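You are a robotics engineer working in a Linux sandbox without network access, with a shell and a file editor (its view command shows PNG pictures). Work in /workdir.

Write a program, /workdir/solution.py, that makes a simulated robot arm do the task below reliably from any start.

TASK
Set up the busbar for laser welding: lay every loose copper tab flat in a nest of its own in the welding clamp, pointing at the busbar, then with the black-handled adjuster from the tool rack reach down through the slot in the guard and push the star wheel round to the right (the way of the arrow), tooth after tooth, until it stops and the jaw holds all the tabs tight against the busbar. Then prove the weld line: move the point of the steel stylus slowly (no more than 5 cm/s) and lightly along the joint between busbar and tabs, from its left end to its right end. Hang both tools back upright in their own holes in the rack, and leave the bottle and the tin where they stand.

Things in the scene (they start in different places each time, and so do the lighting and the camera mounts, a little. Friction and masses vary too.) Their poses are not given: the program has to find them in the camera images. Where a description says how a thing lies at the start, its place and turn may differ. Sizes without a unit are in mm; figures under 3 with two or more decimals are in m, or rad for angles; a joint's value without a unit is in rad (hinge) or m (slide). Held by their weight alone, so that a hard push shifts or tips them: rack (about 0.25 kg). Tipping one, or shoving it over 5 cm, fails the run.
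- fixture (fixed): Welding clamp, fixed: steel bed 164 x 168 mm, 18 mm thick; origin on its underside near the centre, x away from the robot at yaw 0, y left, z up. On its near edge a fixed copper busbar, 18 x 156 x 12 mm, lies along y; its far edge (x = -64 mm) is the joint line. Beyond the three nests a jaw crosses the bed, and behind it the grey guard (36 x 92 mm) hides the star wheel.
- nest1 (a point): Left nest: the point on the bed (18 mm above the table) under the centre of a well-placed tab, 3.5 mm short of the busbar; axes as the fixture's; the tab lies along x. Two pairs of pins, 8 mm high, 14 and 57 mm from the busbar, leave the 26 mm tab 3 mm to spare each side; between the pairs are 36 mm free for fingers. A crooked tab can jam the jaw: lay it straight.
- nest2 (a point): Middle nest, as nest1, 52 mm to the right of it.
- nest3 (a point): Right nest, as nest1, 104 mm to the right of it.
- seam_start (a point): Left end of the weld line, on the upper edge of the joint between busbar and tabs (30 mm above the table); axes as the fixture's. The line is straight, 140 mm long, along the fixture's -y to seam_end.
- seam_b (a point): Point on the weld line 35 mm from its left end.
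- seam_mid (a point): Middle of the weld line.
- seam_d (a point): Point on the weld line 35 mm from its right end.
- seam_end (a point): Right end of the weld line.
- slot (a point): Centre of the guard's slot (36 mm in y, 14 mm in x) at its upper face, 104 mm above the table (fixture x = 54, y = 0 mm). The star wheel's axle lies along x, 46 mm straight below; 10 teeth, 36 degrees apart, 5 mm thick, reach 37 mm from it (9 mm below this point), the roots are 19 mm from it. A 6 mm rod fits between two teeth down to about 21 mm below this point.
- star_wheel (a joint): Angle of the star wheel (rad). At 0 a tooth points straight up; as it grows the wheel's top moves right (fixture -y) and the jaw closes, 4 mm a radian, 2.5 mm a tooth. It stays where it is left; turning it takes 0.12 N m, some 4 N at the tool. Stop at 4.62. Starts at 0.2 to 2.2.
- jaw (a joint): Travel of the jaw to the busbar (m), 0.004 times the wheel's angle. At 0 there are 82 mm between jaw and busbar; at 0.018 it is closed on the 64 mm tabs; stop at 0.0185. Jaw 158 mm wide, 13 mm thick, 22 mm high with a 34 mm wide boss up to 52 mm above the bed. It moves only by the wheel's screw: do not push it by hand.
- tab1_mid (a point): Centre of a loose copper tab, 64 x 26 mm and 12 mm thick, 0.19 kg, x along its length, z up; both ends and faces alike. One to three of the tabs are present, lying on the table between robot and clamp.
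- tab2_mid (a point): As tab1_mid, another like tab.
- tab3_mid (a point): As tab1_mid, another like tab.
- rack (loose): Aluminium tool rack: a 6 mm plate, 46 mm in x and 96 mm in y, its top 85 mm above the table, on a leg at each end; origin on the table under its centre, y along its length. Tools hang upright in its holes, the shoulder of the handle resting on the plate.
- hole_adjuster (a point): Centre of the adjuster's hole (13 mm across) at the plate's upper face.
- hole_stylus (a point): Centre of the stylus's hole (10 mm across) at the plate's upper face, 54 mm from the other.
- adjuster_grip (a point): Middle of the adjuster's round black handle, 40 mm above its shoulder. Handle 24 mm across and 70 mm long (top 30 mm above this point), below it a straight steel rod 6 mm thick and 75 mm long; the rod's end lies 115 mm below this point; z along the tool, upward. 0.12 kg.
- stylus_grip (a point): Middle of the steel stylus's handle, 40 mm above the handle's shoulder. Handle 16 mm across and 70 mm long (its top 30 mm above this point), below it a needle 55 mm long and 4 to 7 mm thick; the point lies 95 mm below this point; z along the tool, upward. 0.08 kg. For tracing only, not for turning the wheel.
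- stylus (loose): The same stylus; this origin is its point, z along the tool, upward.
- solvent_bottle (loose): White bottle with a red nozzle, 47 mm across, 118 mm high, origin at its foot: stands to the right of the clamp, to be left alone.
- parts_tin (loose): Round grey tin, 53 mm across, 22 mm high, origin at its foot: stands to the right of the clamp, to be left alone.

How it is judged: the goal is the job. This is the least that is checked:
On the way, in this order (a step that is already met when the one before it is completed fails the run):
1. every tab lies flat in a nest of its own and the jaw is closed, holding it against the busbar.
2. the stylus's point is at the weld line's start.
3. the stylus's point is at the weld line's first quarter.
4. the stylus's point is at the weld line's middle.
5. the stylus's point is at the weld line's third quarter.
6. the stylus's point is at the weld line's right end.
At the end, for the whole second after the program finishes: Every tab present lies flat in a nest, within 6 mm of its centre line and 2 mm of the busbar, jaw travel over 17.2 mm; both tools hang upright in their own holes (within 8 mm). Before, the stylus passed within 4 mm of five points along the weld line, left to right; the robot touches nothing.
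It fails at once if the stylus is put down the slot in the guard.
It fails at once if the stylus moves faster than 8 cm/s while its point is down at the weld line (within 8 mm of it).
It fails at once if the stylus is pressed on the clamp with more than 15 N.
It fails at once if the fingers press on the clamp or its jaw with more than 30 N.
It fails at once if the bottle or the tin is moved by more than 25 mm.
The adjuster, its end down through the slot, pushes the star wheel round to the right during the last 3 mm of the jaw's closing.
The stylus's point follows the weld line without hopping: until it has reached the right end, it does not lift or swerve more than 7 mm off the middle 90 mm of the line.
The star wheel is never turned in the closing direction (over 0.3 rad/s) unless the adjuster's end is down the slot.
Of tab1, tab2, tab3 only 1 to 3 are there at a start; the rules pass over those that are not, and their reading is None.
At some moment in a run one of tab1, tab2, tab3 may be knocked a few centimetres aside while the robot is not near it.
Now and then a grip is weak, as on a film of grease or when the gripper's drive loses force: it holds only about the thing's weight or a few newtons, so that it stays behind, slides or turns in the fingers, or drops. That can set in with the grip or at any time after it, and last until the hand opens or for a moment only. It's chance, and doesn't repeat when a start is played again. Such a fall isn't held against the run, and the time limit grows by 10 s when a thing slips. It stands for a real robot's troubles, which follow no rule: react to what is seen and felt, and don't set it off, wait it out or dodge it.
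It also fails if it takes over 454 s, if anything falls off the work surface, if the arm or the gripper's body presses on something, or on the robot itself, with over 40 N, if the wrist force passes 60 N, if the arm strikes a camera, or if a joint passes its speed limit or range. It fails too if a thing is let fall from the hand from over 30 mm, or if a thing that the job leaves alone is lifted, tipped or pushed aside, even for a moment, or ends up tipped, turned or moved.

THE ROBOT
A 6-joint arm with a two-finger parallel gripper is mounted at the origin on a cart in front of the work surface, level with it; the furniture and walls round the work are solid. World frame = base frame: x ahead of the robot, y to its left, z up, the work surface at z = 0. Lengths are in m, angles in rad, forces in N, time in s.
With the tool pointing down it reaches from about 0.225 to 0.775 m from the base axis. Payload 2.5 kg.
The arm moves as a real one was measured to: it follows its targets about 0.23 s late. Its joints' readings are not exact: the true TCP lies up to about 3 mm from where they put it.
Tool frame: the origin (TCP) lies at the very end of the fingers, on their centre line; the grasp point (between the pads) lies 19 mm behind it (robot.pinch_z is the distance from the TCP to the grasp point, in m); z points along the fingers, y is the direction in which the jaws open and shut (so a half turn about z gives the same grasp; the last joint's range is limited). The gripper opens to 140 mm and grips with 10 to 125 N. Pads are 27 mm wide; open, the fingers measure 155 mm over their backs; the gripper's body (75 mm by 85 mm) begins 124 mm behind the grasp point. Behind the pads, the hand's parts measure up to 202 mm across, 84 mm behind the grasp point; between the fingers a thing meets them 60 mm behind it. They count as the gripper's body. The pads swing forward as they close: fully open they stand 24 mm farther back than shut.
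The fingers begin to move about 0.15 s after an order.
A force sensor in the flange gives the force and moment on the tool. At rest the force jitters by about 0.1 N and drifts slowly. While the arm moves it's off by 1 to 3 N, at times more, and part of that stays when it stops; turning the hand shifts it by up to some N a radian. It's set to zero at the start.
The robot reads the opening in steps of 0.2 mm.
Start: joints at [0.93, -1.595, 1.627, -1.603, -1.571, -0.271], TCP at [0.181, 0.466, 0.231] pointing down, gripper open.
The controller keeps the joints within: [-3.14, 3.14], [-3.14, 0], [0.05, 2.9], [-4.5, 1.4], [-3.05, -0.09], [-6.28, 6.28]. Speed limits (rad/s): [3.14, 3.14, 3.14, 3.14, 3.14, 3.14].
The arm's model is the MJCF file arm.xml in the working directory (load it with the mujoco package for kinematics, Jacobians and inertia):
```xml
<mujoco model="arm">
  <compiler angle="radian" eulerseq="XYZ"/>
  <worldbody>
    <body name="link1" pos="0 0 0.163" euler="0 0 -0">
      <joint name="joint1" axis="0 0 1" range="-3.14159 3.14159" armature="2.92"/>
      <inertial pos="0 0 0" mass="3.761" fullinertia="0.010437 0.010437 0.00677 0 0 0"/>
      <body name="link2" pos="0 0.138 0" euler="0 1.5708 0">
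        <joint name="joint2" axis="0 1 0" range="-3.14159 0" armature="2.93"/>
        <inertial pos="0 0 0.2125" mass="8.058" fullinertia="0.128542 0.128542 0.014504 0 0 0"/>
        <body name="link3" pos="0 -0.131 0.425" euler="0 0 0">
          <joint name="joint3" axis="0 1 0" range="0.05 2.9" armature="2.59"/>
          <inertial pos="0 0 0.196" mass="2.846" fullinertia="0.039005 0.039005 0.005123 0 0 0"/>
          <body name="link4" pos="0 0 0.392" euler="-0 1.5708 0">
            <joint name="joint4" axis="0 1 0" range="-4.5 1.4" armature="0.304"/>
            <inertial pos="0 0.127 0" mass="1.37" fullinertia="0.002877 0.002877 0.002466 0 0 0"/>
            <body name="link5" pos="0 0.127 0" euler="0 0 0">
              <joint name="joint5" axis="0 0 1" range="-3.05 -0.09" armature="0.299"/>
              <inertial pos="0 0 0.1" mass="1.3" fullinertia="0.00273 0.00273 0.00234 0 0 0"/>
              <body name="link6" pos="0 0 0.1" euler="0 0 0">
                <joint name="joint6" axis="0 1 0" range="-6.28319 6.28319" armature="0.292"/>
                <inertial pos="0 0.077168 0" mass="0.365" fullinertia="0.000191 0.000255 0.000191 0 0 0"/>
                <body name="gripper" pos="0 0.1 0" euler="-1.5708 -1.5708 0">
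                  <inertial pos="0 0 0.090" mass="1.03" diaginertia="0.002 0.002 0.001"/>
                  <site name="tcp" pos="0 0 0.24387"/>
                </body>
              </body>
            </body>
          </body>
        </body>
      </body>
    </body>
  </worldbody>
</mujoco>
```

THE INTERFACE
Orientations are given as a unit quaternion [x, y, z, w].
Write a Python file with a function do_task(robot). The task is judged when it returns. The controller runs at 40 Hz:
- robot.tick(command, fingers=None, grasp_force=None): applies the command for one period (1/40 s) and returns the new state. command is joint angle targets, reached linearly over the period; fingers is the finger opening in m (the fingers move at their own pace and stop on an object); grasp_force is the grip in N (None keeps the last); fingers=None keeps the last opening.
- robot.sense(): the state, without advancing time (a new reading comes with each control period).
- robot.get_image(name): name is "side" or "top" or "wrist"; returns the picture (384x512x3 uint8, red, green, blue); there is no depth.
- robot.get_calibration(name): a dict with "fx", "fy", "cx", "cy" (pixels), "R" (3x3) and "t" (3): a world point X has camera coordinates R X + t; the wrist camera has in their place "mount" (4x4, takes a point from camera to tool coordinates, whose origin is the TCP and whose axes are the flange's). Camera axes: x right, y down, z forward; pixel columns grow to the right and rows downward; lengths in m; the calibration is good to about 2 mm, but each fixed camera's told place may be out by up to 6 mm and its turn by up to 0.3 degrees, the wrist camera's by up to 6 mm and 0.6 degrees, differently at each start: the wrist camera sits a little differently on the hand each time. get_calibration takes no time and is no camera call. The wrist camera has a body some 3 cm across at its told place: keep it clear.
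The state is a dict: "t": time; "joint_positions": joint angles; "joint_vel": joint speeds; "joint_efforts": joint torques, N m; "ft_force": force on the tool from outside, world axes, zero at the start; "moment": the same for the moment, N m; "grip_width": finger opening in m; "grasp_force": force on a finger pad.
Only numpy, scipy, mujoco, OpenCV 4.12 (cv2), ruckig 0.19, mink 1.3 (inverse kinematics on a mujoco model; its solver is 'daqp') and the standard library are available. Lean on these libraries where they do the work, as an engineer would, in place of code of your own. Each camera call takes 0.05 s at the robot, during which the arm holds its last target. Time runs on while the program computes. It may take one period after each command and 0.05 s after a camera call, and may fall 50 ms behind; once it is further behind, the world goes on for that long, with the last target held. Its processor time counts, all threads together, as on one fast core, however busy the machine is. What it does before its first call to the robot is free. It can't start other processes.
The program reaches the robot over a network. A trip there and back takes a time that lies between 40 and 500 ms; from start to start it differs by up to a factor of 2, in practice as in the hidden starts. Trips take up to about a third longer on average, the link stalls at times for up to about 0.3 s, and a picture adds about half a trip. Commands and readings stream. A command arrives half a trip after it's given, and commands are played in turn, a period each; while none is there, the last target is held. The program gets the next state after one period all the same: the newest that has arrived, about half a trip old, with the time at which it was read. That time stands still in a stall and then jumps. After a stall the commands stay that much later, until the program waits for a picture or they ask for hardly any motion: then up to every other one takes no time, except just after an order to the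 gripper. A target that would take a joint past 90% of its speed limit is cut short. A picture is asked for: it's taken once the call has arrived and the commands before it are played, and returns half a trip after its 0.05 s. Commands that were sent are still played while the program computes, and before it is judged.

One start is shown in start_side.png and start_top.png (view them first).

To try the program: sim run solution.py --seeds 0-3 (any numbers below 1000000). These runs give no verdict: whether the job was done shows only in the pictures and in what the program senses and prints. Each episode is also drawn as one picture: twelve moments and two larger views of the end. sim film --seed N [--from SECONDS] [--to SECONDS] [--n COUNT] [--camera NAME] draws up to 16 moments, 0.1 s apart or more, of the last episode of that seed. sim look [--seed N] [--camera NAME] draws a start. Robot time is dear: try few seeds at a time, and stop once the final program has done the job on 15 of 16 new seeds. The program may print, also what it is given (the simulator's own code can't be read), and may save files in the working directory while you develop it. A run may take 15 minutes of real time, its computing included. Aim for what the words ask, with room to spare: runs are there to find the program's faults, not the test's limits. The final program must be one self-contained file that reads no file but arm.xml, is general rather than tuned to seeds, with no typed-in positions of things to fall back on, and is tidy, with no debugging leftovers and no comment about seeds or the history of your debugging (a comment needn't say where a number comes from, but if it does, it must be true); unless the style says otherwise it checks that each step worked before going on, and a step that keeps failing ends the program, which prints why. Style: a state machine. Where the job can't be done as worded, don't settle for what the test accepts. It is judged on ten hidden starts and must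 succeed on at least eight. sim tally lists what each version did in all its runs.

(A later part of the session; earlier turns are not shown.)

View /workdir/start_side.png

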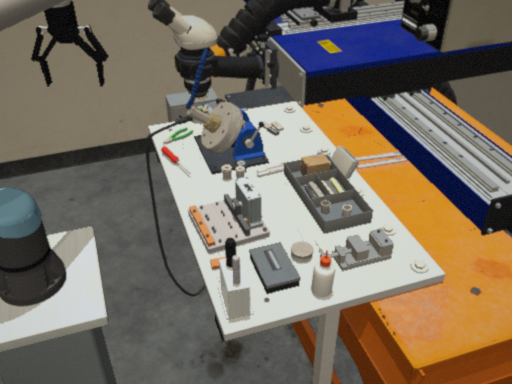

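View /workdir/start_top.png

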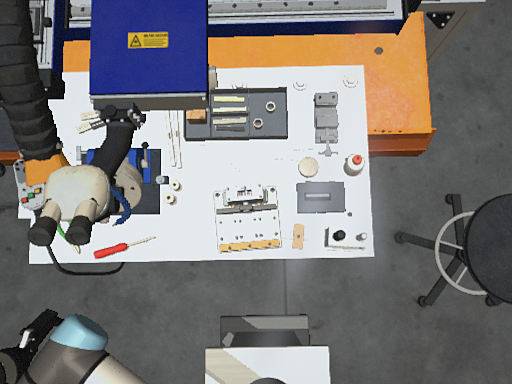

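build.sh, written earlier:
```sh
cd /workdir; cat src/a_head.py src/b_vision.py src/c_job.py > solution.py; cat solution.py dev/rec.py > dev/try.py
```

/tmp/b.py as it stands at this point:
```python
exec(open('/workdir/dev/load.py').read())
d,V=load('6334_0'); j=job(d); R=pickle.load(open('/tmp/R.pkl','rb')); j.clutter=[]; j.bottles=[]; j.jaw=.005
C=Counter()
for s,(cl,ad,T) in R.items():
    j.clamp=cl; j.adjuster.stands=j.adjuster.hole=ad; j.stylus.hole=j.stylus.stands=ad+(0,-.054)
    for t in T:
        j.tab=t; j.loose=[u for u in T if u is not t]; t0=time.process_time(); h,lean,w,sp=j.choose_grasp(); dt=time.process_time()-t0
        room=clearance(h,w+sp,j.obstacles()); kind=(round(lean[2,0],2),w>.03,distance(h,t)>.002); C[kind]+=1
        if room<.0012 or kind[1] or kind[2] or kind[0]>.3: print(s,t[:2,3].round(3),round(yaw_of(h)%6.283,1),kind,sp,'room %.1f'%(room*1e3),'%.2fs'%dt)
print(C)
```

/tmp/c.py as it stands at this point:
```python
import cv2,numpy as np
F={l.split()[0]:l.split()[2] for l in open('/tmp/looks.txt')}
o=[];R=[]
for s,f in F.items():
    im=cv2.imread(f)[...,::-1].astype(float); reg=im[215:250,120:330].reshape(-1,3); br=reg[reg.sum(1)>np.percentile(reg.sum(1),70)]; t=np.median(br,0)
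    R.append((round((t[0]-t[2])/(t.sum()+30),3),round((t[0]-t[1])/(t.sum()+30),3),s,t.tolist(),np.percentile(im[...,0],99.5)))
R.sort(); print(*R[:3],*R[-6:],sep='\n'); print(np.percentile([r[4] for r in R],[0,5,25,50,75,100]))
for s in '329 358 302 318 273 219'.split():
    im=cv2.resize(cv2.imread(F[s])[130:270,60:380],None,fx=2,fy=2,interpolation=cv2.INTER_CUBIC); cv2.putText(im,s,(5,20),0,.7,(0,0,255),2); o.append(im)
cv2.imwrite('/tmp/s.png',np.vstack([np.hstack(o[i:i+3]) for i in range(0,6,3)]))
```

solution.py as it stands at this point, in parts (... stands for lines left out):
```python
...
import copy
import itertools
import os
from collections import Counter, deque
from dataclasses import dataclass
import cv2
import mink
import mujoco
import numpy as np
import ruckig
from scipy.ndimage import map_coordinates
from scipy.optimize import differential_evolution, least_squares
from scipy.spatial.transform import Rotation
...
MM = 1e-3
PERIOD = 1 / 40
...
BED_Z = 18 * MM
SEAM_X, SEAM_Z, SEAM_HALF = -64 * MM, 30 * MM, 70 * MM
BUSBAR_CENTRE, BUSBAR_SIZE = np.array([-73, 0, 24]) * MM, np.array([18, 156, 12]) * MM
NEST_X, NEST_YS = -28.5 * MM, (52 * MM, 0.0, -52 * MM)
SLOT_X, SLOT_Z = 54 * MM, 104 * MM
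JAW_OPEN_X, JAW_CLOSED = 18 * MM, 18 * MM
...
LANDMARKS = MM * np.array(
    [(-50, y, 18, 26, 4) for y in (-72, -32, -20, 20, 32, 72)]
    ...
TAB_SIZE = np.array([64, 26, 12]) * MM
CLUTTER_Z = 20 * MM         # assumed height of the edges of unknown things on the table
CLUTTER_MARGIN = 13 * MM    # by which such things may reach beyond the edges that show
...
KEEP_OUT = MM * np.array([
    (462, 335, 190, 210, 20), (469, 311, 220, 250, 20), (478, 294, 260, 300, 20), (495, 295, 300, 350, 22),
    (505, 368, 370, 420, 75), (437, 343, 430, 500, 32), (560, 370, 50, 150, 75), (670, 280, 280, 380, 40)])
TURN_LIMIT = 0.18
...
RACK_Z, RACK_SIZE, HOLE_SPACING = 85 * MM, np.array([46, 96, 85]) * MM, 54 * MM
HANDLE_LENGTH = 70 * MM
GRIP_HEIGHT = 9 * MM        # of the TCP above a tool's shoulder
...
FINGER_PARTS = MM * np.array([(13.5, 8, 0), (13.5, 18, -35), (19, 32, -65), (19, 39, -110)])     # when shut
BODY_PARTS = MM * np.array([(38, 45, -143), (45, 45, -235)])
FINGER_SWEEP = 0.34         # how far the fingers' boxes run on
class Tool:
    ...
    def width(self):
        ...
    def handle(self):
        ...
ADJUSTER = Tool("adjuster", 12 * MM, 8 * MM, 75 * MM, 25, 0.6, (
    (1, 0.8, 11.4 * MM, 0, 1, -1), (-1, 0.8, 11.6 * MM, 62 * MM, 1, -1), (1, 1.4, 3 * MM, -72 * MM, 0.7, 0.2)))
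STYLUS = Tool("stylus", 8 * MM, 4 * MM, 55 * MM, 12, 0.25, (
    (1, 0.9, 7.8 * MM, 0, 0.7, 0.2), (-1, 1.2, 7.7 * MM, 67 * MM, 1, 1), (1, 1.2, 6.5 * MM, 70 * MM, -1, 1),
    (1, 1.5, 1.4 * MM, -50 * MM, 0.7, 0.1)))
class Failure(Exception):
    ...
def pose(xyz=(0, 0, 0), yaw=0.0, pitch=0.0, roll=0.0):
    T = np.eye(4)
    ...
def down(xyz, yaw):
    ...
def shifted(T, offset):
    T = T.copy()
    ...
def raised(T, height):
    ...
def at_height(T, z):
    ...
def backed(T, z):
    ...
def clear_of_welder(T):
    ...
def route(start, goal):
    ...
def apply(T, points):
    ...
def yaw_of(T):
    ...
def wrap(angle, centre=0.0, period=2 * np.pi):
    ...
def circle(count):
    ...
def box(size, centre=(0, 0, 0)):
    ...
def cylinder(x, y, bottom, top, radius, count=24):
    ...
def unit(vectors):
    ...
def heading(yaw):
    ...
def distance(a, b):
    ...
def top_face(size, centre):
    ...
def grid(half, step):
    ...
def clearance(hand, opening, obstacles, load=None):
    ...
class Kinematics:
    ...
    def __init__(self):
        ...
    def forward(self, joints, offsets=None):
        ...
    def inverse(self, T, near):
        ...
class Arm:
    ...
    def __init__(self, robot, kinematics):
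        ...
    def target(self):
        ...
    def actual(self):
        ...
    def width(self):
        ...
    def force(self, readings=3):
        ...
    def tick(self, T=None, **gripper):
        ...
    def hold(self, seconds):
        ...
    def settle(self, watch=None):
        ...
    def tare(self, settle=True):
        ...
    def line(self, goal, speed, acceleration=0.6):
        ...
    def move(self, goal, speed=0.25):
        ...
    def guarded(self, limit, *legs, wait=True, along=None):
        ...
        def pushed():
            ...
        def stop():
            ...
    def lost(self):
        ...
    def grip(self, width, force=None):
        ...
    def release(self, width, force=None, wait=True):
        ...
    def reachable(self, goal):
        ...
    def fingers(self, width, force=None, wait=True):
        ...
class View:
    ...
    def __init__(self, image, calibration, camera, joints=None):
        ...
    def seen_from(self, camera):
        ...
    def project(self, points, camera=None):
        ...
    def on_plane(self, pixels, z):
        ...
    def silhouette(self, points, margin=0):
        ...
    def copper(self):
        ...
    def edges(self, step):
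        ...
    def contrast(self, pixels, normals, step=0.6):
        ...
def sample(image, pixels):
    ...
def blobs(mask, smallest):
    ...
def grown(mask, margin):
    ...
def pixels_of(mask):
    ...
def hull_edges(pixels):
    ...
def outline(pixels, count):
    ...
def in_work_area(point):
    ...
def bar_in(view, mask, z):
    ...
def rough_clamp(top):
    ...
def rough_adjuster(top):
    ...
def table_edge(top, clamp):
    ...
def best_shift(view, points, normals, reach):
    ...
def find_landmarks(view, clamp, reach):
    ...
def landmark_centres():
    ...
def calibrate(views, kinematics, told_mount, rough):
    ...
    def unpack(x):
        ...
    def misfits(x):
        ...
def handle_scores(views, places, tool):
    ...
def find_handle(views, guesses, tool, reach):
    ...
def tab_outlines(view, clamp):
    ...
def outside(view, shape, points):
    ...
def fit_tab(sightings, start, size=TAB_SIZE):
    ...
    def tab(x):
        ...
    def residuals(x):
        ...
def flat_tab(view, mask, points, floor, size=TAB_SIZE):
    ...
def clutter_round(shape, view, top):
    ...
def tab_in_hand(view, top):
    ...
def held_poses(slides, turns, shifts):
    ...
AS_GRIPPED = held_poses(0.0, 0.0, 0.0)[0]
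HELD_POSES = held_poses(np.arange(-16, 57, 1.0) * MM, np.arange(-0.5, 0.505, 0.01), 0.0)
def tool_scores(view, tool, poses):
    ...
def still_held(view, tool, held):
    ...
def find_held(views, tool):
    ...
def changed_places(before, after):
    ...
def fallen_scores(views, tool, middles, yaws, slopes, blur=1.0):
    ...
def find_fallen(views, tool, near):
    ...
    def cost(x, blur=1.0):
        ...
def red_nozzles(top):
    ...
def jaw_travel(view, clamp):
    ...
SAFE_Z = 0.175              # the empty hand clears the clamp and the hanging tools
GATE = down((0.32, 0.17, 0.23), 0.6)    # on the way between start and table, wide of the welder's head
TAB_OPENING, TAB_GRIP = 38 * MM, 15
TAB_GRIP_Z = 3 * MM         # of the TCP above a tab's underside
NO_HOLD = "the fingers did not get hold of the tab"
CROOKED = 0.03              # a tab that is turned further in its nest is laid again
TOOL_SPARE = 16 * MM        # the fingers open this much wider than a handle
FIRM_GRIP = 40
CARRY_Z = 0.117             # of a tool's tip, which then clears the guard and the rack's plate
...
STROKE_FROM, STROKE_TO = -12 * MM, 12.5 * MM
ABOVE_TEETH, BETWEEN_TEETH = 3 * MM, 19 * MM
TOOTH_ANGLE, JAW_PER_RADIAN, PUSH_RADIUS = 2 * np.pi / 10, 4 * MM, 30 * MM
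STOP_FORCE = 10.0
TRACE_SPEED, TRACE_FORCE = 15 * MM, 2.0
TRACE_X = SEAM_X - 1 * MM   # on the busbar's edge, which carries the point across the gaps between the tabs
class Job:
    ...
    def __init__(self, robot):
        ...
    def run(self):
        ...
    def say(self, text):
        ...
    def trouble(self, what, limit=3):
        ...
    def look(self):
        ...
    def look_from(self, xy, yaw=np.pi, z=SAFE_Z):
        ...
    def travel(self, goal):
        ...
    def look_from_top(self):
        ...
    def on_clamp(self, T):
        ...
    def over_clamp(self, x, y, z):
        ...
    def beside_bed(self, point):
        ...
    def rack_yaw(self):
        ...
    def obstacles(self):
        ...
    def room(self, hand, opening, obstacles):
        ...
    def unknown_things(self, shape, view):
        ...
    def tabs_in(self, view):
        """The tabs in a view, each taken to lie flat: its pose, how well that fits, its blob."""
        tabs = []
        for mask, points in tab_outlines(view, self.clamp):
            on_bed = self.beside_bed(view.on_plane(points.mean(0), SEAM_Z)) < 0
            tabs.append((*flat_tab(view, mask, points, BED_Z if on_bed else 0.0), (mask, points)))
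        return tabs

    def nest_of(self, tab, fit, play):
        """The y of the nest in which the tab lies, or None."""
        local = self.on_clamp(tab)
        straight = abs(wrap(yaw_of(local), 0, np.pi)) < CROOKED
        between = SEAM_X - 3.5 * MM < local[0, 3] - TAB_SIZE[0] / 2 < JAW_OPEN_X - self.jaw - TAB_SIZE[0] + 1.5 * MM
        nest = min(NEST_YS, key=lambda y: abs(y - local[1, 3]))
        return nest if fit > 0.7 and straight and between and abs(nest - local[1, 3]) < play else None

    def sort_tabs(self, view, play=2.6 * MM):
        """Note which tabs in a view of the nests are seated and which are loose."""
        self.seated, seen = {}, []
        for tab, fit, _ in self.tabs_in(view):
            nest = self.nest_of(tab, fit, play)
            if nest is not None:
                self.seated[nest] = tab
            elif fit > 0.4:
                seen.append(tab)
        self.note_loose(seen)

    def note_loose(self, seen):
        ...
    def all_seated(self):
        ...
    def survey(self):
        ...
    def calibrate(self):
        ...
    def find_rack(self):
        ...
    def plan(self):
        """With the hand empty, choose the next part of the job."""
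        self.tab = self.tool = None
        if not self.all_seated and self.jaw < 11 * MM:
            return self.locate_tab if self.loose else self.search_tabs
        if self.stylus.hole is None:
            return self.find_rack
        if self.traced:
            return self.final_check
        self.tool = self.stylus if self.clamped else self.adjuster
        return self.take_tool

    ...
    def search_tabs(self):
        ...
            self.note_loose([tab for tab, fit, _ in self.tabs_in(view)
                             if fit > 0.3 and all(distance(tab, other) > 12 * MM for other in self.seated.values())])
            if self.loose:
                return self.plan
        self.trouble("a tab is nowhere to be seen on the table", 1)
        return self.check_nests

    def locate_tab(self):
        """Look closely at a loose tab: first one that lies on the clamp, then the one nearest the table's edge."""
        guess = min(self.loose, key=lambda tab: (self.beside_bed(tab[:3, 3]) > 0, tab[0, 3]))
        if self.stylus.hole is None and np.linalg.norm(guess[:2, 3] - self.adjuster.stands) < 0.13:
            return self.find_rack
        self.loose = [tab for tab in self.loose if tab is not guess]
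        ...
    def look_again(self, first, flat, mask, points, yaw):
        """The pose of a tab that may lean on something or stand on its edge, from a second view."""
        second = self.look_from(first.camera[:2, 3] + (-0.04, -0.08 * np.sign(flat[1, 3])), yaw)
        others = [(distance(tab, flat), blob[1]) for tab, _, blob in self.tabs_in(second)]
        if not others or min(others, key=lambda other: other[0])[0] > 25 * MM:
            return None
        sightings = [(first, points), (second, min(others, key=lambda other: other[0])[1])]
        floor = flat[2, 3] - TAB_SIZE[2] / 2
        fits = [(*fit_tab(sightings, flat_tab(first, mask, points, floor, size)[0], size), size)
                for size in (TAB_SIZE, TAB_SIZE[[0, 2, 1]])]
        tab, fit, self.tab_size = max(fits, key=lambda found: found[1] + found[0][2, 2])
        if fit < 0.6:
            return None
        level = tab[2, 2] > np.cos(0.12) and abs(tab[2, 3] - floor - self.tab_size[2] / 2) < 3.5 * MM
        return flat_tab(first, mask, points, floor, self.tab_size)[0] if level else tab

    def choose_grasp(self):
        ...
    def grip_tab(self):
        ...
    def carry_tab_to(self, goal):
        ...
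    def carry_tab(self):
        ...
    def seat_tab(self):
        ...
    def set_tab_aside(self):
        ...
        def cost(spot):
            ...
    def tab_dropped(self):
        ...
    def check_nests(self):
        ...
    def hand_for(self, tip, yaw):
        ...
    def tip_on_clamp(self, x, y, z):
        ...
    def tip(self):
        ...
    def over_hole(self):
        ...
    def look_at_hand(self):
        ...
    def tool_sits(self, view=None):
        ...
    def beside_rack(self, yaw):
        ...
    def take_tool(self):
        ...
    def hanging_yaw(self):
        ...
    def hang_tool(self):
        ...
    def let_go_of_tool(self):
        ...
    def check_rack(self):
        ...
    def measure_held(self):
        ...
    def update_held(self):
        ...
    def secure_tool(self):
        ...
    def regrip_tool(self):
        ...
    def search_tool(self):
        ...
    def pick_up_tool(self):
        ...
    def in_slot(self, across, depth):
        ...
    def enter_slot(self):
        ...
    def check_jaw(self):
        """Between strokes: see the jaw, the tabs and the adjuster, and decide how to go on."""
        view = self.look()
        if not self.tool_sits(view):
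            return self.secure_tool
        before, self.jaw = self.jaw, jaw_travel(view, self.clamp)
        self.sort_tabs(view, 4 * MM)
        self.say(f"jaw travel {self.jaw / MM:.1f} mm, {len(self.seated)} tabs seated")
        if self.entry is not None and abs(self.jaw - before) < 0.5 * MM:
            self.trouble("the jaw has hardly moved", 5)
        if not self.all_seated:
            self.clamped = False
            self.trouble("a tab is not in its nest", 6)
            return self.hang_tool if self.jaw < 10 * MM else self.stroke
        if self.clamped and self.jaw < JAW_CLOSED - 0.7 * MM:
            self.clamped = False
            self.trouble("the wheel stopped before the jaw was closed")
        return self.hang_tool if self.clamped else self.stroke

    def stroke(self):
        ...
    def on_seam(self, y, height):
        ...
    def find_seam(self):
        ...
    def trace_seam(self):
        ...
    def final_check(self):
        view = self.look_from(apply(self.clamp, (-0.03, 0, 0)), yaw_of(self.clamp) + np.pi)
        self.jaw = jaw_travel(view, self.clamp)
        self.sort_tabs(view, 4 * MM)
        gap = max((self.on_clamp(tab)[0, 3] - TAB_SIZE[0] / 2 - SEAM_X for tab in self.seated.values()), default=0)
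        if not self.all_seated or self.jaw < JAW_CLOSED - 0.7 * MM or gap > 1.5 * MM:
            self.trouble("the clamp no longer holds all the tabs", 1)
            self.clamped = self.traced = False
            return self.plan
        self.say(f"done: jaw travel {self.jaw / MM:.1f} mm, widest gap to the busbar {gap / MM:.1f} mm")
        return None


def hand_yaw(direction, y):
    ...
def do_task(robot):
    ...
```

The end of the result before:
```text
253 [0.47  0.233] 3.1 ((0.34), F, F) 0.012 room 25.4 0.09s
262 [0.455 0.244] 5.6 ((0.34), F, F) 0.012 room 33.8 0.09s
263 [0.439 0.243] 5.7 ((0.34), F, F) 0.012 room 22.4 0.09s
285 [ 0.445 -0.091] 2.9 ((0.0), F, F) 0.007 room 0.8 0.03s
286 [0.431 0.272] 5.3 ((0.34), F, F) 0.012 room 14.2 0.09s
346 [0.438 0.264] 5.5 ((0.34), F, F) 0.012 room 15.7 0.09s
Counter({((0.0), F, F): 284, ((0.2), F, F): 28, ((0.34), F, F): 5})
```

```bash
cd /workdir && cp dev/try.py dev/inject2.py && cat >> dev/inject2.py <<'E'
_p=Job.plan
Job.plan=lambda s: None if s.all_seated else _p(s)
E
(sim run dev/inject2.py --seeds 106,286 > /tmp/edge.txt 2>&1 &) ; sim run dev/try.py --seeds 318,358; while ! grep -q ' run$' /tmp/edge.txt; do sleep 5; done; cat /tmp/edge.txt
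```

```text
seed 318: ran (273.08 s, 1.67 s of it while the program computed)
  peaks (forces smoothed over 0.04 s; joint_speed as a share of its limit): {'wrist_N': 13.88, 'joint_speed': 0.5}
  printed:
    KEY 9495_0
       0.0 s  survey: 3 tabs
      13.5 s  calibrate: clamp at [0.5901 0.0499], yaw -0.104, jaw travel 7.9 mm
      20.3 s  find_rack: adjuster at [ 0.4294 -0.1722], stylus at [ 0.4286 -0.2262]
      41.1 s  check_nests: 1 of 3 tabs seated
      50.1 s  tab_dropped: the tab has slipped out of the fingers
      72.4 s  check_nests: 1 of 3 tabs seated
      93.1 s  set_tab_aside: a tab had to be laid aside
     114.5 s  check_nests: 2 of 3 tabs seated
     135.1 s  check_nests: 3 of 3 tabs seated
     153.4 s  check_jaw: jaw travel 7.9 mm, 3 tabs seated
     163.5 s  check_jaw: jaw travel 9.4 mm, 3 tabs seated
     171.6 s  check_jaw: jaw travel 11.9 mm, 3 tabs seated
     179.8 s  check_jaw: jaw travel 14.7 mm, 3 tabs seated
     187.8 s  check_jaw: jaw travel 17.4 mm, 3 tabs seated
     196.7 s  check_jaw: jaw travel 18.0 mm, 3 tabs seated
     213.0 s  check_rack: both tools hang in their holes
     250.8 s  trace_seam: traced with 0.1 to 2.8 N, mean 1.6 N
     268.2 s  check_rack: both tools hang in their holes
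     271.3 s  final_check: done: jaw travel 18.2 mm, widest gap to the busbar -0.1 mm
    wall 611 cpu 25
seed 358: ran (262.78 s, 1.59 s of it while the program computed)
  peaks (forces smoothed over 0.04 s; joint_speed as a share of its limit): {'wrist_N': 23.1, 'joint_speed': 0.49}
  printed:
    KEY 30316_0
       0.0 s  survey: 3 tabs
      13.5 s  calibrate: clamp at [0.5848 0.0479], yaw 0.027, jaw travel 7.0 mm
      20.5 s  find_rack: adjuster at [ 0.4193 -0.1582], stylus at [ 0.4205 -0.212 ]
      41.9 s  check_nests: 1 of 3 tabs seated
      51.1 s  tab_dropped: the tab has slipped out of the fingers
      72.3 s  check_nests: 1 of 3 tabs seated
      93.6 s  check_nests: 2 of 3 tabs seated
     116.5 s  check_nests: 3 of 3 tabs seated
     135.2 s  check_jaw: jaw travel 6.7 mm, 3 tabs seated
     144.5 s  check_jaw: jaw travel 6.9 mm, 3 tabs seated
     144.5 s  check_jaw: the jaw has hardly moved
     152.6 s  check_jaw: jaw travel 9.4 mm, 3 tabs seated
     160.7 s  check_jaw: jaw travel 12.1 mm, 3 tabs seated
     168.9 s  check_jaw: jaw travel 14.9 mm, 3 tabs seated
     177.1 s  check_jaw: jaw travel 17.4 mm, 3 tabs seated
     185.6 s  check_jaw: jaw travel 17.9 mm, 3 tabs seated
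     201.8 s  check_rack: both tools hang in their holes
     240.2 s  trace_seam: traced with -0.2 to 3.5 N, mean 1.8 N
     258.0 s  check_rack: both tools hang in their holes
     261.2 s  final_check: done: jaw travel 17.9 mm, widest gap to the busbar -0.2 mm
    wall 594 cpu 24
seed 318 drawn, picture: /workdir/pics/film_56_318.png
seed 358 drawn, picture: /workdir/pics/film_56_358.png
2 run
seed 106: ran (90.21 s, 0.7 s of it while the program computed)
  peaks (forces smoothed over 0.04 s; joint_speed as a share of its limit): {'wrist_N': 3.77, 'joint_speed': 0.54}
  printed:
    KEY 18575_0
       0.0 s  survey: 3 tabs
      13.4 s  calibrate: clamp at [0.5739 0.012 ], yaw -0.019, jaw travel 3.2 mm
      20.1 s  find_rack: adjuster at [ 0.4407 -0.1725], stylus at [ 0.4301 -0.2253]
      43.0 s  check_nests: 1 of 3 tabs seated
      66.3 s  check_nests: 2 of 3 tabs seated
      88.6 s  check_nests: 3 of 3 tabs seated
    wall 122 cpu 6
seed 286: ran (143.76 s, 1.81 s of it while the program computed)
  peaks (forces smoothed over 0.04 s; joint_speed as a share of its limit): {'wrist_N': 18.24, 'joint_speed': 0.58}
  printed:
    KEY 476_0
       0.0 s  survey: 2 tabs
      13.1 s  calibrate: clamp at [0.4886 0.1076], yaw -0.060, jaw travel 8.7 mm
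      40.2 s  check_nests: 0 of 2 tabs seated
      63.9 s  set_tab_aside: a tab had to be laid aside
      87.7 s  check_nests: 1 of 2 tabs seated
     110.1 s  set_tab_aside: a tab had to be laid aside
     117.1 s  find_rack: adjuster at [ 0.4364 -0.1606], stylus at [ 0.4281 -0.2138]
     142.0 s  check_nests: 2 of 2 tabs seated
    wall 218 cpu 11
seed 106 drawn, picture: /workdir/pics/film_55_106.png
seed 286 drawn, picture: /workdir/pics/film_55_286.png
2 run
```

```bash
cd /workdir && cat > /tmp/b.py <<'E'
exec(open('/workdir/dev/load.py').read())
for key in ('476_0','9495_0','30316_0','18575_0'):
    d,V=load(key); j=job(d); print(key); peaks(d)
    for v in V:
        if v.state in('locate_tab','check_nests') and v.t<120:
            print('  ',round(v.t,1),v.state,[((l:=j.on_clamp(t))[:2,3].round(4).tolist(),round(wrap(yaw_of(l),0,np.pi),3),round(f,2)) for t,f,_ in j.tabs_in(v)])
    if key=='476_0': sheet([v for v in V if 14<v.t<112][:12],'/tmp/s.png',None,1,4)
E
python3 /tmp/b.py | sed 's/np.float64//g'
```

View /tmp/s.png

```text
476_0
   24.4 [ 3.2327 -3.5238 18.2712] [0.4326 0.2729 0.0075] 0.038064
   50.1833 [ 0.3838 -7.6366 14.8606] [0.4655 0.1607 0.0211] 0.024888
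   16.7 locate_tab [([-0.067, 0.1617], (-0.896), (1.0)), ([-0.0162, -0.1467], (-0.337), (1.0))]
   40.2 check_nests [([-0.0262, 0.052], (0.036), (1.0)), ([-0.0159, -0.147], (-0.338), (1.0))]
   42.0 locate_tab [([-0.0161, -0.1465], (-0.337), (1.0)), ([-0.0266, 0.0526], (0.036), (1.0))]
   44.2 locate_tab [([-0.0155, -0.1473], (-0.332), (1.0)), ([-0.026, 0.0518], (0.038), (1.0))]
   67.7 locate_tab [([-0.0654, 0.1217], (0.065), (1.0)), ([0.0376, -0.1051], (-0.28), (0.94))]
   87.7 check_nests [([-0.027, 0.0517], (0.003), (1.0)), ([0.0381, -0.1051], (-0.286), (1.0))]
   90.0 locate_tab [([-0.0258, 0.052], (-0.0), (1.0)), ([0.0391, -0.1053], (-0.281), (1.0))]
   92.1 locate_tab [([-0.0257, 0.0518], (0.001), (1.0)), ([0.0397, -0.106], (-0.29), (1.0))]
9495_0
   102.1833 [-5.2114  7.0784 15.893 ] [ 0.421  -0.0598  0.003 ] 0.024888
   194.8833 [ 1.2711 18.1494  0.334 ] [0.6436 0.0433 0.169 ] 0.023424
   22.8 locate_tab [([-0.1367, 0.0683], (0.525), (0.31)), ([-0.1577, -0.001], (0.326), (1.0)), ([-0.1579, -0.1258], (-0.8), (1.0))]
   41.1 check_nests [([-0.1578, 0.0002], (0.321), (0.86)), ([-0.1503, 0.0699], (-0.13), (0.8)), ([-0.0276, -0.0515], (0.006), (1.0))]
   43.4 locate_tab [([-0.1584, -0.0001], (0.326), (1.0)), ([-0.1556, 0.07], (-0.135), (1.0)), ([-0.027, -0.0553], (0.001), (1.0))]
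   53.3 locate_tab [([-0.1587, 0.0001], (0.33), (1.0)), ([-0.1556, 0.0701], (-0.137), (1.0)), ([-0.0271, -0.0553], (-0.001), (1.0))]
   72.4 check_nests [([-0.1503, 0.0699], (-0.129), (0.79)), ([-0.027, -0.0546], (-0.002), (1.0)), ([-0.0276, 0.0002], (0.007), (1.0))]
   74.3 locate_tab [([-0.1368, 0.0679], (-0.127), (0.81)), ([-0.0266, -0.0551], (-0.0), (1.0)), ([-0.027, -0.0003], (0.003), (1.0))]
   76.4 locate_tab [([-0.1553, 0.0705], (-0.133), (1.0)), ([-0.0277, 0.0], (-0.001), (1.0)), ([-0.0268, -0.0549], (0.004), (1.0))]
   96.2 locate_tab [([-0.1568, -0.1267], (0.108), (1.0)), ([-0.1548, 0.0697], (-0.131), (1.0)), ([-0.0407, -0.0009], (-0.011), (0.81))]
   114.5 check_nests [([-0.1553, 0.0706], (-0.131), (0.88)), ([-0.0276, -0.0515], (0.001), (1.0)), ([-0.0276, 0.0002], (0.007), (1.0))]
   116.7 locate_tab [([-0.1558, 0.0705], (-0.13), (1.0)), ([-0.027, -0.0], (0.003), (0.59)), ([-0.049, -0.0518], (-0.008), (0.93))]
30316_0
   68.6583 [-6.2368  1.2705 22.9935] [0.557  0.0991 0.0238] 0.024888
   82.4333 [-4.2657 -0.7831 13.1563] [ 0.5543 -0.0021  0.021 ] 0.024888
   183.625 [-0.8439 13.1546  2.2441] [0.6387 0.0492 0.169 ] 0.02318
   23.3 locate_tab [([-0.1483, 0.0972], (-0.601), (1.0)), ([-0.1632, -0.089], (-0.225), (1.0)), ([-0.133, -0.0185], (-1.542), (1.0)), ([0.0489, -0.43], (-0.67), (0.13))]
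   41.9 check_nests [([-0.1492, 0.0982], (-0.603), (1.0)), ([-0.1334, -0.0173], (-1.539), (1.0)), ([-0.0279, -0.0516], (0.001), (1.0))]
   44.3 locate_tab [([-0.1502, 0.0975], (-0.599), (1.0)), ([-0.1347, -0.0181], (-1.542), (1.0))]
   54.2 locate_tab [([-0.15, 0.0978], (-0.601), (1.0)), ([-0.1347, -0.0182], (-1.543), (1.0))]
   72.3 check_nests [([-0.1334, -0.0174], (-1.539), (1.0)), ([-0.0321, -0.049], (0.002), (1.0)), ([-0.0263, 0.052], (-0.001), (1.0))]
   74.3 locate_tab [([-0.133, -0.0175], (-1.542), (1.0)), ([-0.0318, -0.0491], (-0.002), (1.0)), ([-0.0256, 0.052], (-0.001), (1.0))]
   76.4 locate_tab [([-0.1337, -0.0174], (-1.542), (1.0)), ([-0.0325, -0.049], (-0.003), (1.0)), ([-0.0265, 0.0518], (-0.001), (1.0))]
   93.6 check_nests [([-0.1334, -0.0172], (-1.541), (1.0)), ([-0.0279, -0.0516], (0.002), (1.0)), ([-0.0263, 0.0521], (-0.002), (1.0))]
   96.6 locate_tab [([-0.0259, 0.0511], (0.002), (1.0)), ([-0.1335, -0.0184], (-1.539), (1.0)), ([-0.0276, -0.0527], (-0.001), (1.0))]
   116.5 check_nests [([-0.0279, -0.0516], (0.001), (1.0)), ([-0.0274, 0.0002], (-0.004), (1.0)), ([-0.0263, 0.0521], (0.001), (1.0))]
18575_0
   75.0 [-4.2125 -0.179  16.6723] [0.5047 0.1735 0.003 ] 0.024888
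   24.1 locate_tab [([-0.1532, -0.0591], (1.534), (1.0)), ([-0.153, 0.2303], (-0.393), (0.36))]
   43.0 check_nests [([-0.1533, 0.2509], (0.077), (1.0)), ([-0.0713, 0.16], (-1.159), (1.0)), ([-0.0273, -0.0515], (-0.001), (1.0))]
   45.5 locate_tab [([-0.1557, 0.2504], (0.075), (1.0)), ([-0.073, 0.1596], (-1.163), (1.0)), ([-0.0296, -0.0519], (-0.001), (1.0))]
   66.3 check_nests [([-0.0713, 0.1599], (-1.159), (1.0)), ([-0.0274, -0.0516], (-0.002), (1.0)), ([-0.0269, 0.0516], (-0.0), (1.0))]
   68.6 locate_tab [([-0.0724, 0.1602], (-1.16), (1.0)), ([-0.029, -0.0514], (0.002), (1.0)), ([-0.0186, 0.0553], (0.004), (1.0))]
   88.6 check_nests [([-0.0273, -0.0515], (-0.002), (1.0)), ([-0.0273, 0.0002], (0.003), (1.0)), ([-0.0171, 0.0546], (0.005), (1.0))]
```

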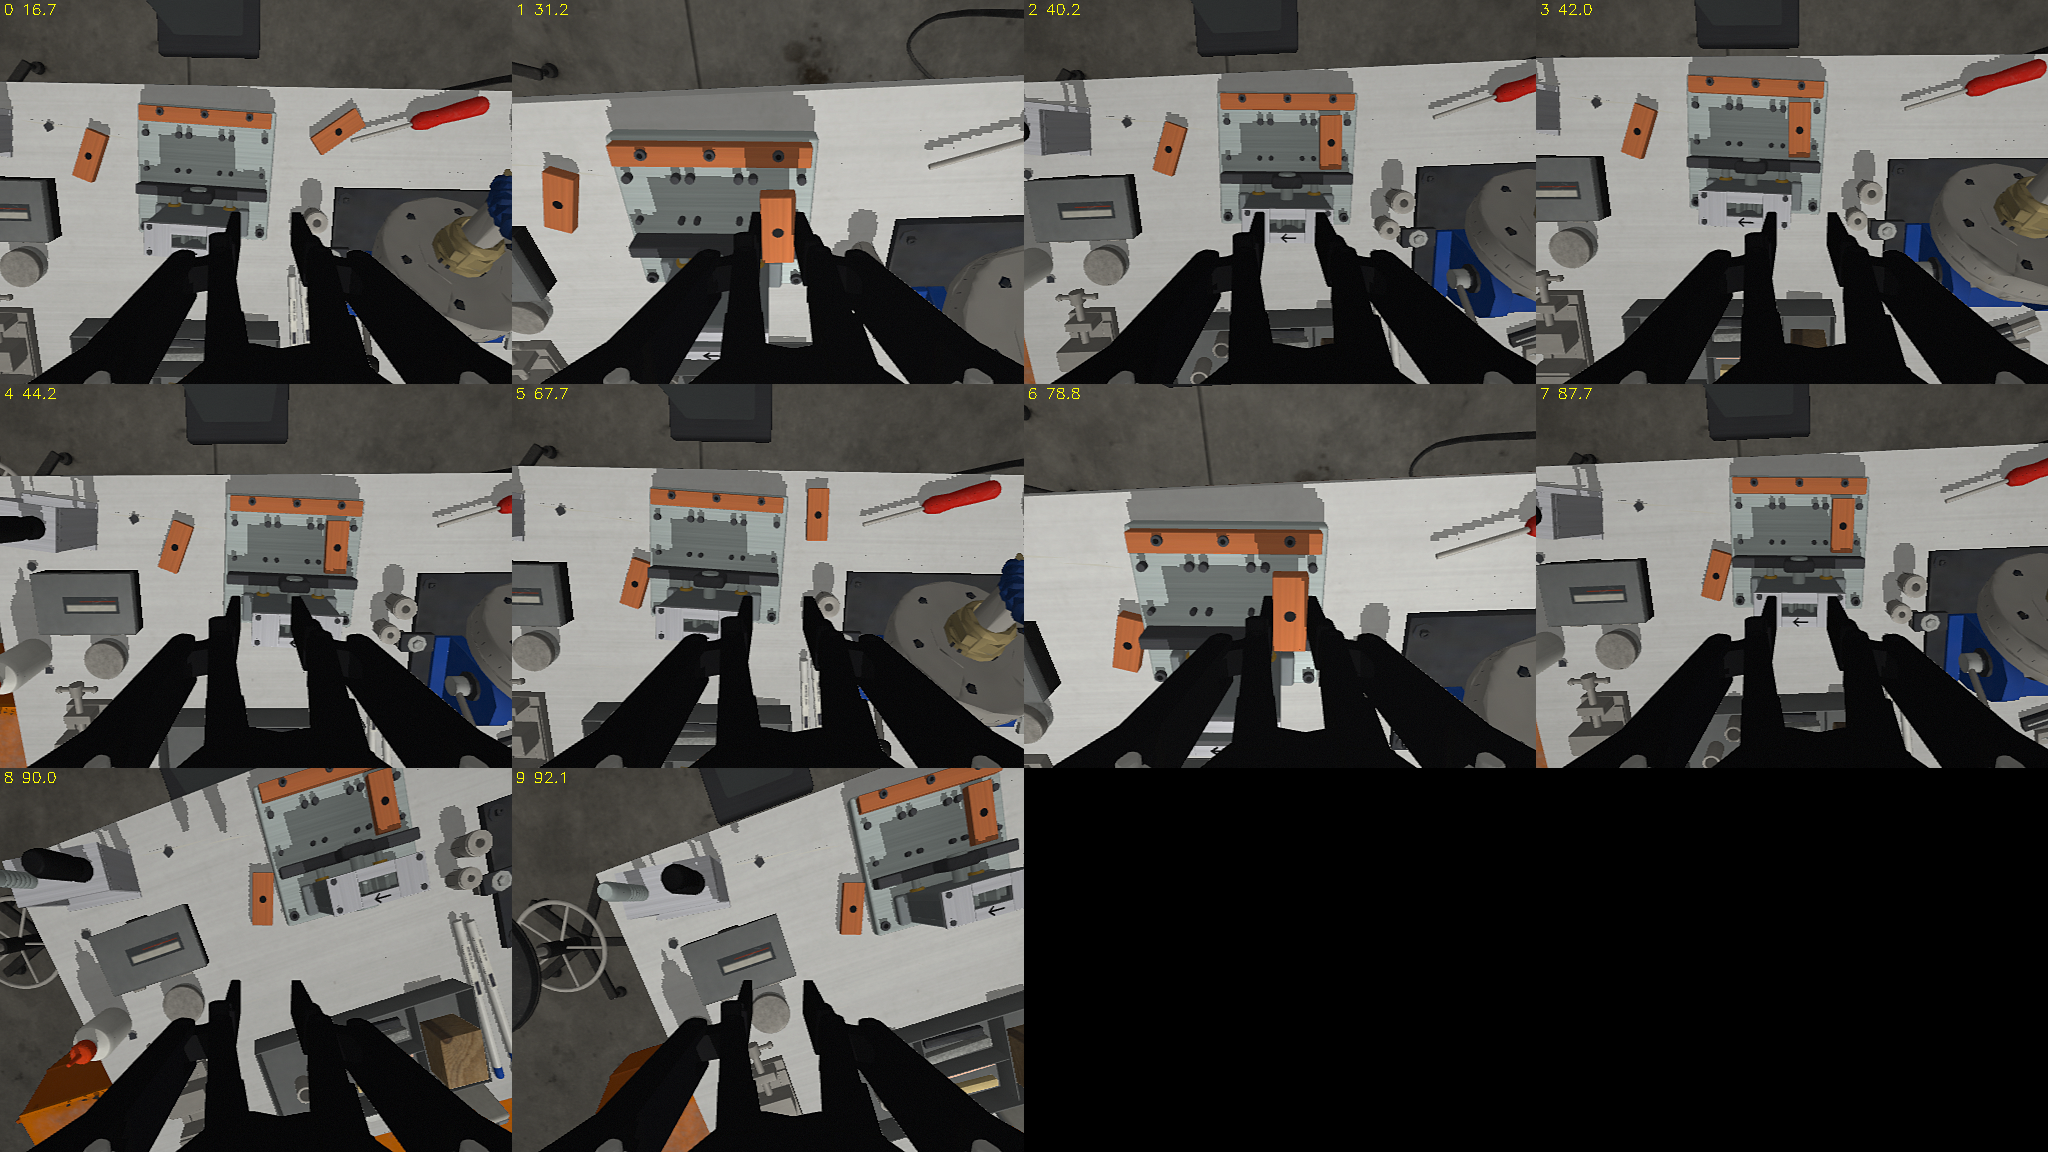

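```bash
cd /workdir && python3 - <<'E'
exec(open('/tmp/sub.py').read())
sub('src/c_job.py',[
("def nest_of(self, tab, fit, play):","def nest_of(self, tab, fit):"),
("""        return nest if fit > 0.7 and""","""        play = 4 * MM if nest in self.seated else 2.6 * MM      # once seated, it may be knocked against the pins
        return nest if fit > 0.7 and"""),
("def sort_tabs(self, view, play=2.6 * MM):","def sort_tabs(self, view):"),
("""        self.seated, seen = {}, []
""","""        seated, seen = {}, []
"""),
("self.nest_of(tab, fit, play)","self.nest_of(tab, fit)"),
("""                self.seated[nest] = tab
            elif fit > 0.4:
                seen.append(tab)
""","""                seated[nest] = tab
            elif fit > 0.4:
                seen.append(tab)
        self.seated = seated
"""),
("""        self.sort_tabs(view, 4 * MM)
        self.say""","""        self.sort_tabs(view)
        self.say"""),
("self.sort_tabs(view, 4 * MM)","self.sort_tabs(view)"),
("""        others = [(distance(tab, flat), blob[1]) for tab, _, blob in self.tabs_in(second)]
        if not others or min(others, key=lambda other: other[0])[0] > 25 * MM:
            return None
        sightings = [(first, points), (second, min(others, key=lambda other: other[0])[1])]
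""","""        others = [found for found in self.tabs_in(second) if distance(found[0], flat) < 25 * MM]
        if not others:
            return None
        again, fit, (_, more_points) = min(others, key=lambda found: distance(found[0], flat))
        if fit > 0.95 and distance(again, flat) < 1.2 * MM:
            return flat
        sightings = [(first, points), (second, more_points)]
"""),
])
E
sh dev/build.sh; awk 'length>120' solution.py; md5sum solution.py; python3 -c "exec(open('solution.py').read())"; sim run solution.py --seeds 110-113 | grep -v "check_jaw: jaw travel"
```

```text
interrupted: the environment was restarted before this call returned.
```

Call bash:
```json
{"restart": true}
```

```bash
cd /workdir; pgrep -af "sim run" ; cat src/a_head.py src/b_vision.py src/c_job.py | cmp - solution.py && echo built; grep -n "play\|more_points" solution.py; python3 -c "exec(open('solution.py').read()); print('imports ok')"; ls -lt pics | head -6; timeout 30 sim tally | tail -7; diff <(head -n $(wc -l < solution.py) dev/inject2.py) solution.py | head -70
```

```text
built
959:        play = 4 * MM if nest in self.seated else 2.6 * MM      # once seated, it may be knocked against the pins
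960:        return nest if fit > 0.7 and straight and between and abs(nest - local[1, 3]) < play else None
1093:        again, fit, (_, more_points) = min(others, key=lambda found: distance(found[0], flat))
1096:        sightings = [(first, points), (second, more_points)]
imports ok
total 113572
-rw-r--r-- 1 agent agent  992913 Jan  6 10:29 film_56_358.png
-rw-r--r-- 1 agent agent  900125 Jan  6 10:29 film_56_318.png
-rw-r--r-- 1 agent agent  908519 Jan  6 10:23 film_55_286.png
-rw-r--r-- 1 agent agent  988512 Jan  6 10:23 film_55_106.png
-rw-r--r-- 1 agent agent  311374 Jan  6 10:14 look_179.png
version 17, solution.py: 3 runs, on seeds 100-102; peak wrist force 29 N, highest fall 0 mm, largest shift of a thing to be left alone 0 mm
version 18, dev/inject2.py: 1 runs, on seeds 101; peak wrist force 4 N, highest fall 0 mm, largest shift of a thing to be left alone 0 mm
version 19, dev/inject.py: 1 runs, on seeds 5; peak wrist force 38 N, highest fall 2 mm, largest shift of a thing to be left alone 0 mm
version 20, solution.py: 4 runs, on seeds 103-106; peak wrist force 41 N, highest fall 772 mm, largest shift of a thing to be left alone 0 mm
version 21, dev/inject2.py: 2 runs, on seeds 106,286; peak wrist force 18 N, highest fall 1 mm, largest shift of a thing to be left alone 0 mm
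version 22, dev/try.py: 2 runs, on seeds 318,358; peak wrist force 23 N, highest fall 1 mm, largest shift of a thing to be left alone 0 mm
version 23, solution.py as it stands: 4 runs, on seeds 110-113; peak wrist force 4 N, highest fall 0 mm, largest shift of a thing to be left alone 0 mm
953c953
<     def nest_of(self, tab, fit, play):
---
>     def nest_of(self, tab, fit):
958a959
>         play = 4 * MM if nest in self.seated else 2.6 * MM      # once seated, it may be knocked against the pins
961c962
<     def sort_tabs(self, view, play=2.6 * MM):
---
>     def sort_tabs(self, view):
963c964
<         self.seated, seen = {}, []
---
>         seated, seen = {}, []
965c966
<             nest = self.nest_of(tab, fit, play)
---
>             nest = self.nest_of(tab, fit)
967c968
<                 self.seated[nest] = tab
---
>                 seated[nest] = tab
969a971
>         self.seated = seated
1088,1089c1090,1091
<         others = [(distance(tab, flat), blob[1]) for tab, _, blob in self.tabs_in(second)]
<         if not others or min(others, key=lambda other: other[0])[0] > 25 * MM:
---
>         others = [found for found in self.tabs_in(second) if distance(found[0], flat) < 25 * MM]
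>         if not others:
1091c1093,1096
<         sightings = [(first, points), (second, min(others, key=lambda other: other[0])[1])]
---
>         again, fit, (_, more_points) = min(others, key=lambda found: distance(found[0], flat))
>         if fit > 0.95 and distance(again, flat) < 1.2 * MM:
>             return flat
>         sightings = [(first, points), (second, more_points)]
1495c1500
<         self.sort_tabs(view, 4 * MM)
---
>         self.sort_tabs(view)
1586c1591
<         self.sort_tabs(view, 4 * MM)
---
>         self.sort_tabs(view)
1607,1611d1611
< 
< 
< # ---- development recorder
< import pickle as _pk, traceback as _tb
< np.set_printoptions(precision=4, suppress=True, linewidth=160)
```

```bash
cd /workdir && sed '/^# ---- development recorder/,$d' dev/inject2.py > dev/previous.py
for s in 110 111 112 113; do timeout 690 sim run solution.py --seeds $s > /tmp/f_$s.txt 2>&1 & done; wait; cat /tmp/f_11?.txt | grep -v "check_jaw: jaw travel"; grep -n -i "seed\|debug\|todo\|pickle\|print(" solution.py; timeout 15 sim tally | tail -2
```

```text
seed 113: ran (204.56 s, 0.28 s of it while the program computed)
  peaks (forces smoothed over 0.04 s; joint_speed as a share of its limit): {'wrist_N': 29.05, 'joint_speed': 0.51}
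  printed:
       0.0 s  survey: 1 tabs
      13.8 s  calibrate: clamp at [0.5567 0.0649], yaw 0.016, jaw travel 8.8 mm
      29.1 s  carry_tab: the tab has moved in the fingers
      38.4 s  set_tab_aside: a tab had to be laid aside
      61.5 s  check_nests: 1 of 1 tabs seated
      67.1 s  find_rack: adjuster at [ 0.44   -0.0822], stylus at [ 0.4287 -0.135 ]
     143.8 s  check_rack: both tools hang in their holes
     181.7 s  trace_seam: traced with 0.6 to 2.8 N, mean 1.7 N
     199.8 s  check_rack: both tools hang in their holes
     202.9 s  final_check: done: jaw travel 18.2 mm, widest gap to the busbar -0.3 mm
seed 113 drawn, picture: /workdir/pics/film_63_113.png
1 run
865:        print(f"{self.arm.state['t']:6.1f} s  {self.current}: {text}")
version 22, dev/try.py: 2 runs, on seeds 318,358; peak wrist force 23 N, highest fall 1 mm, largest shift of a thing to be left alone 0 mm
version 23, solution.py as it stands: 5 runs, on seeds 110-113; peak wrist force 29 N, highest fall 0 mm, largest shift of a thing to be left alone 0 mm
```

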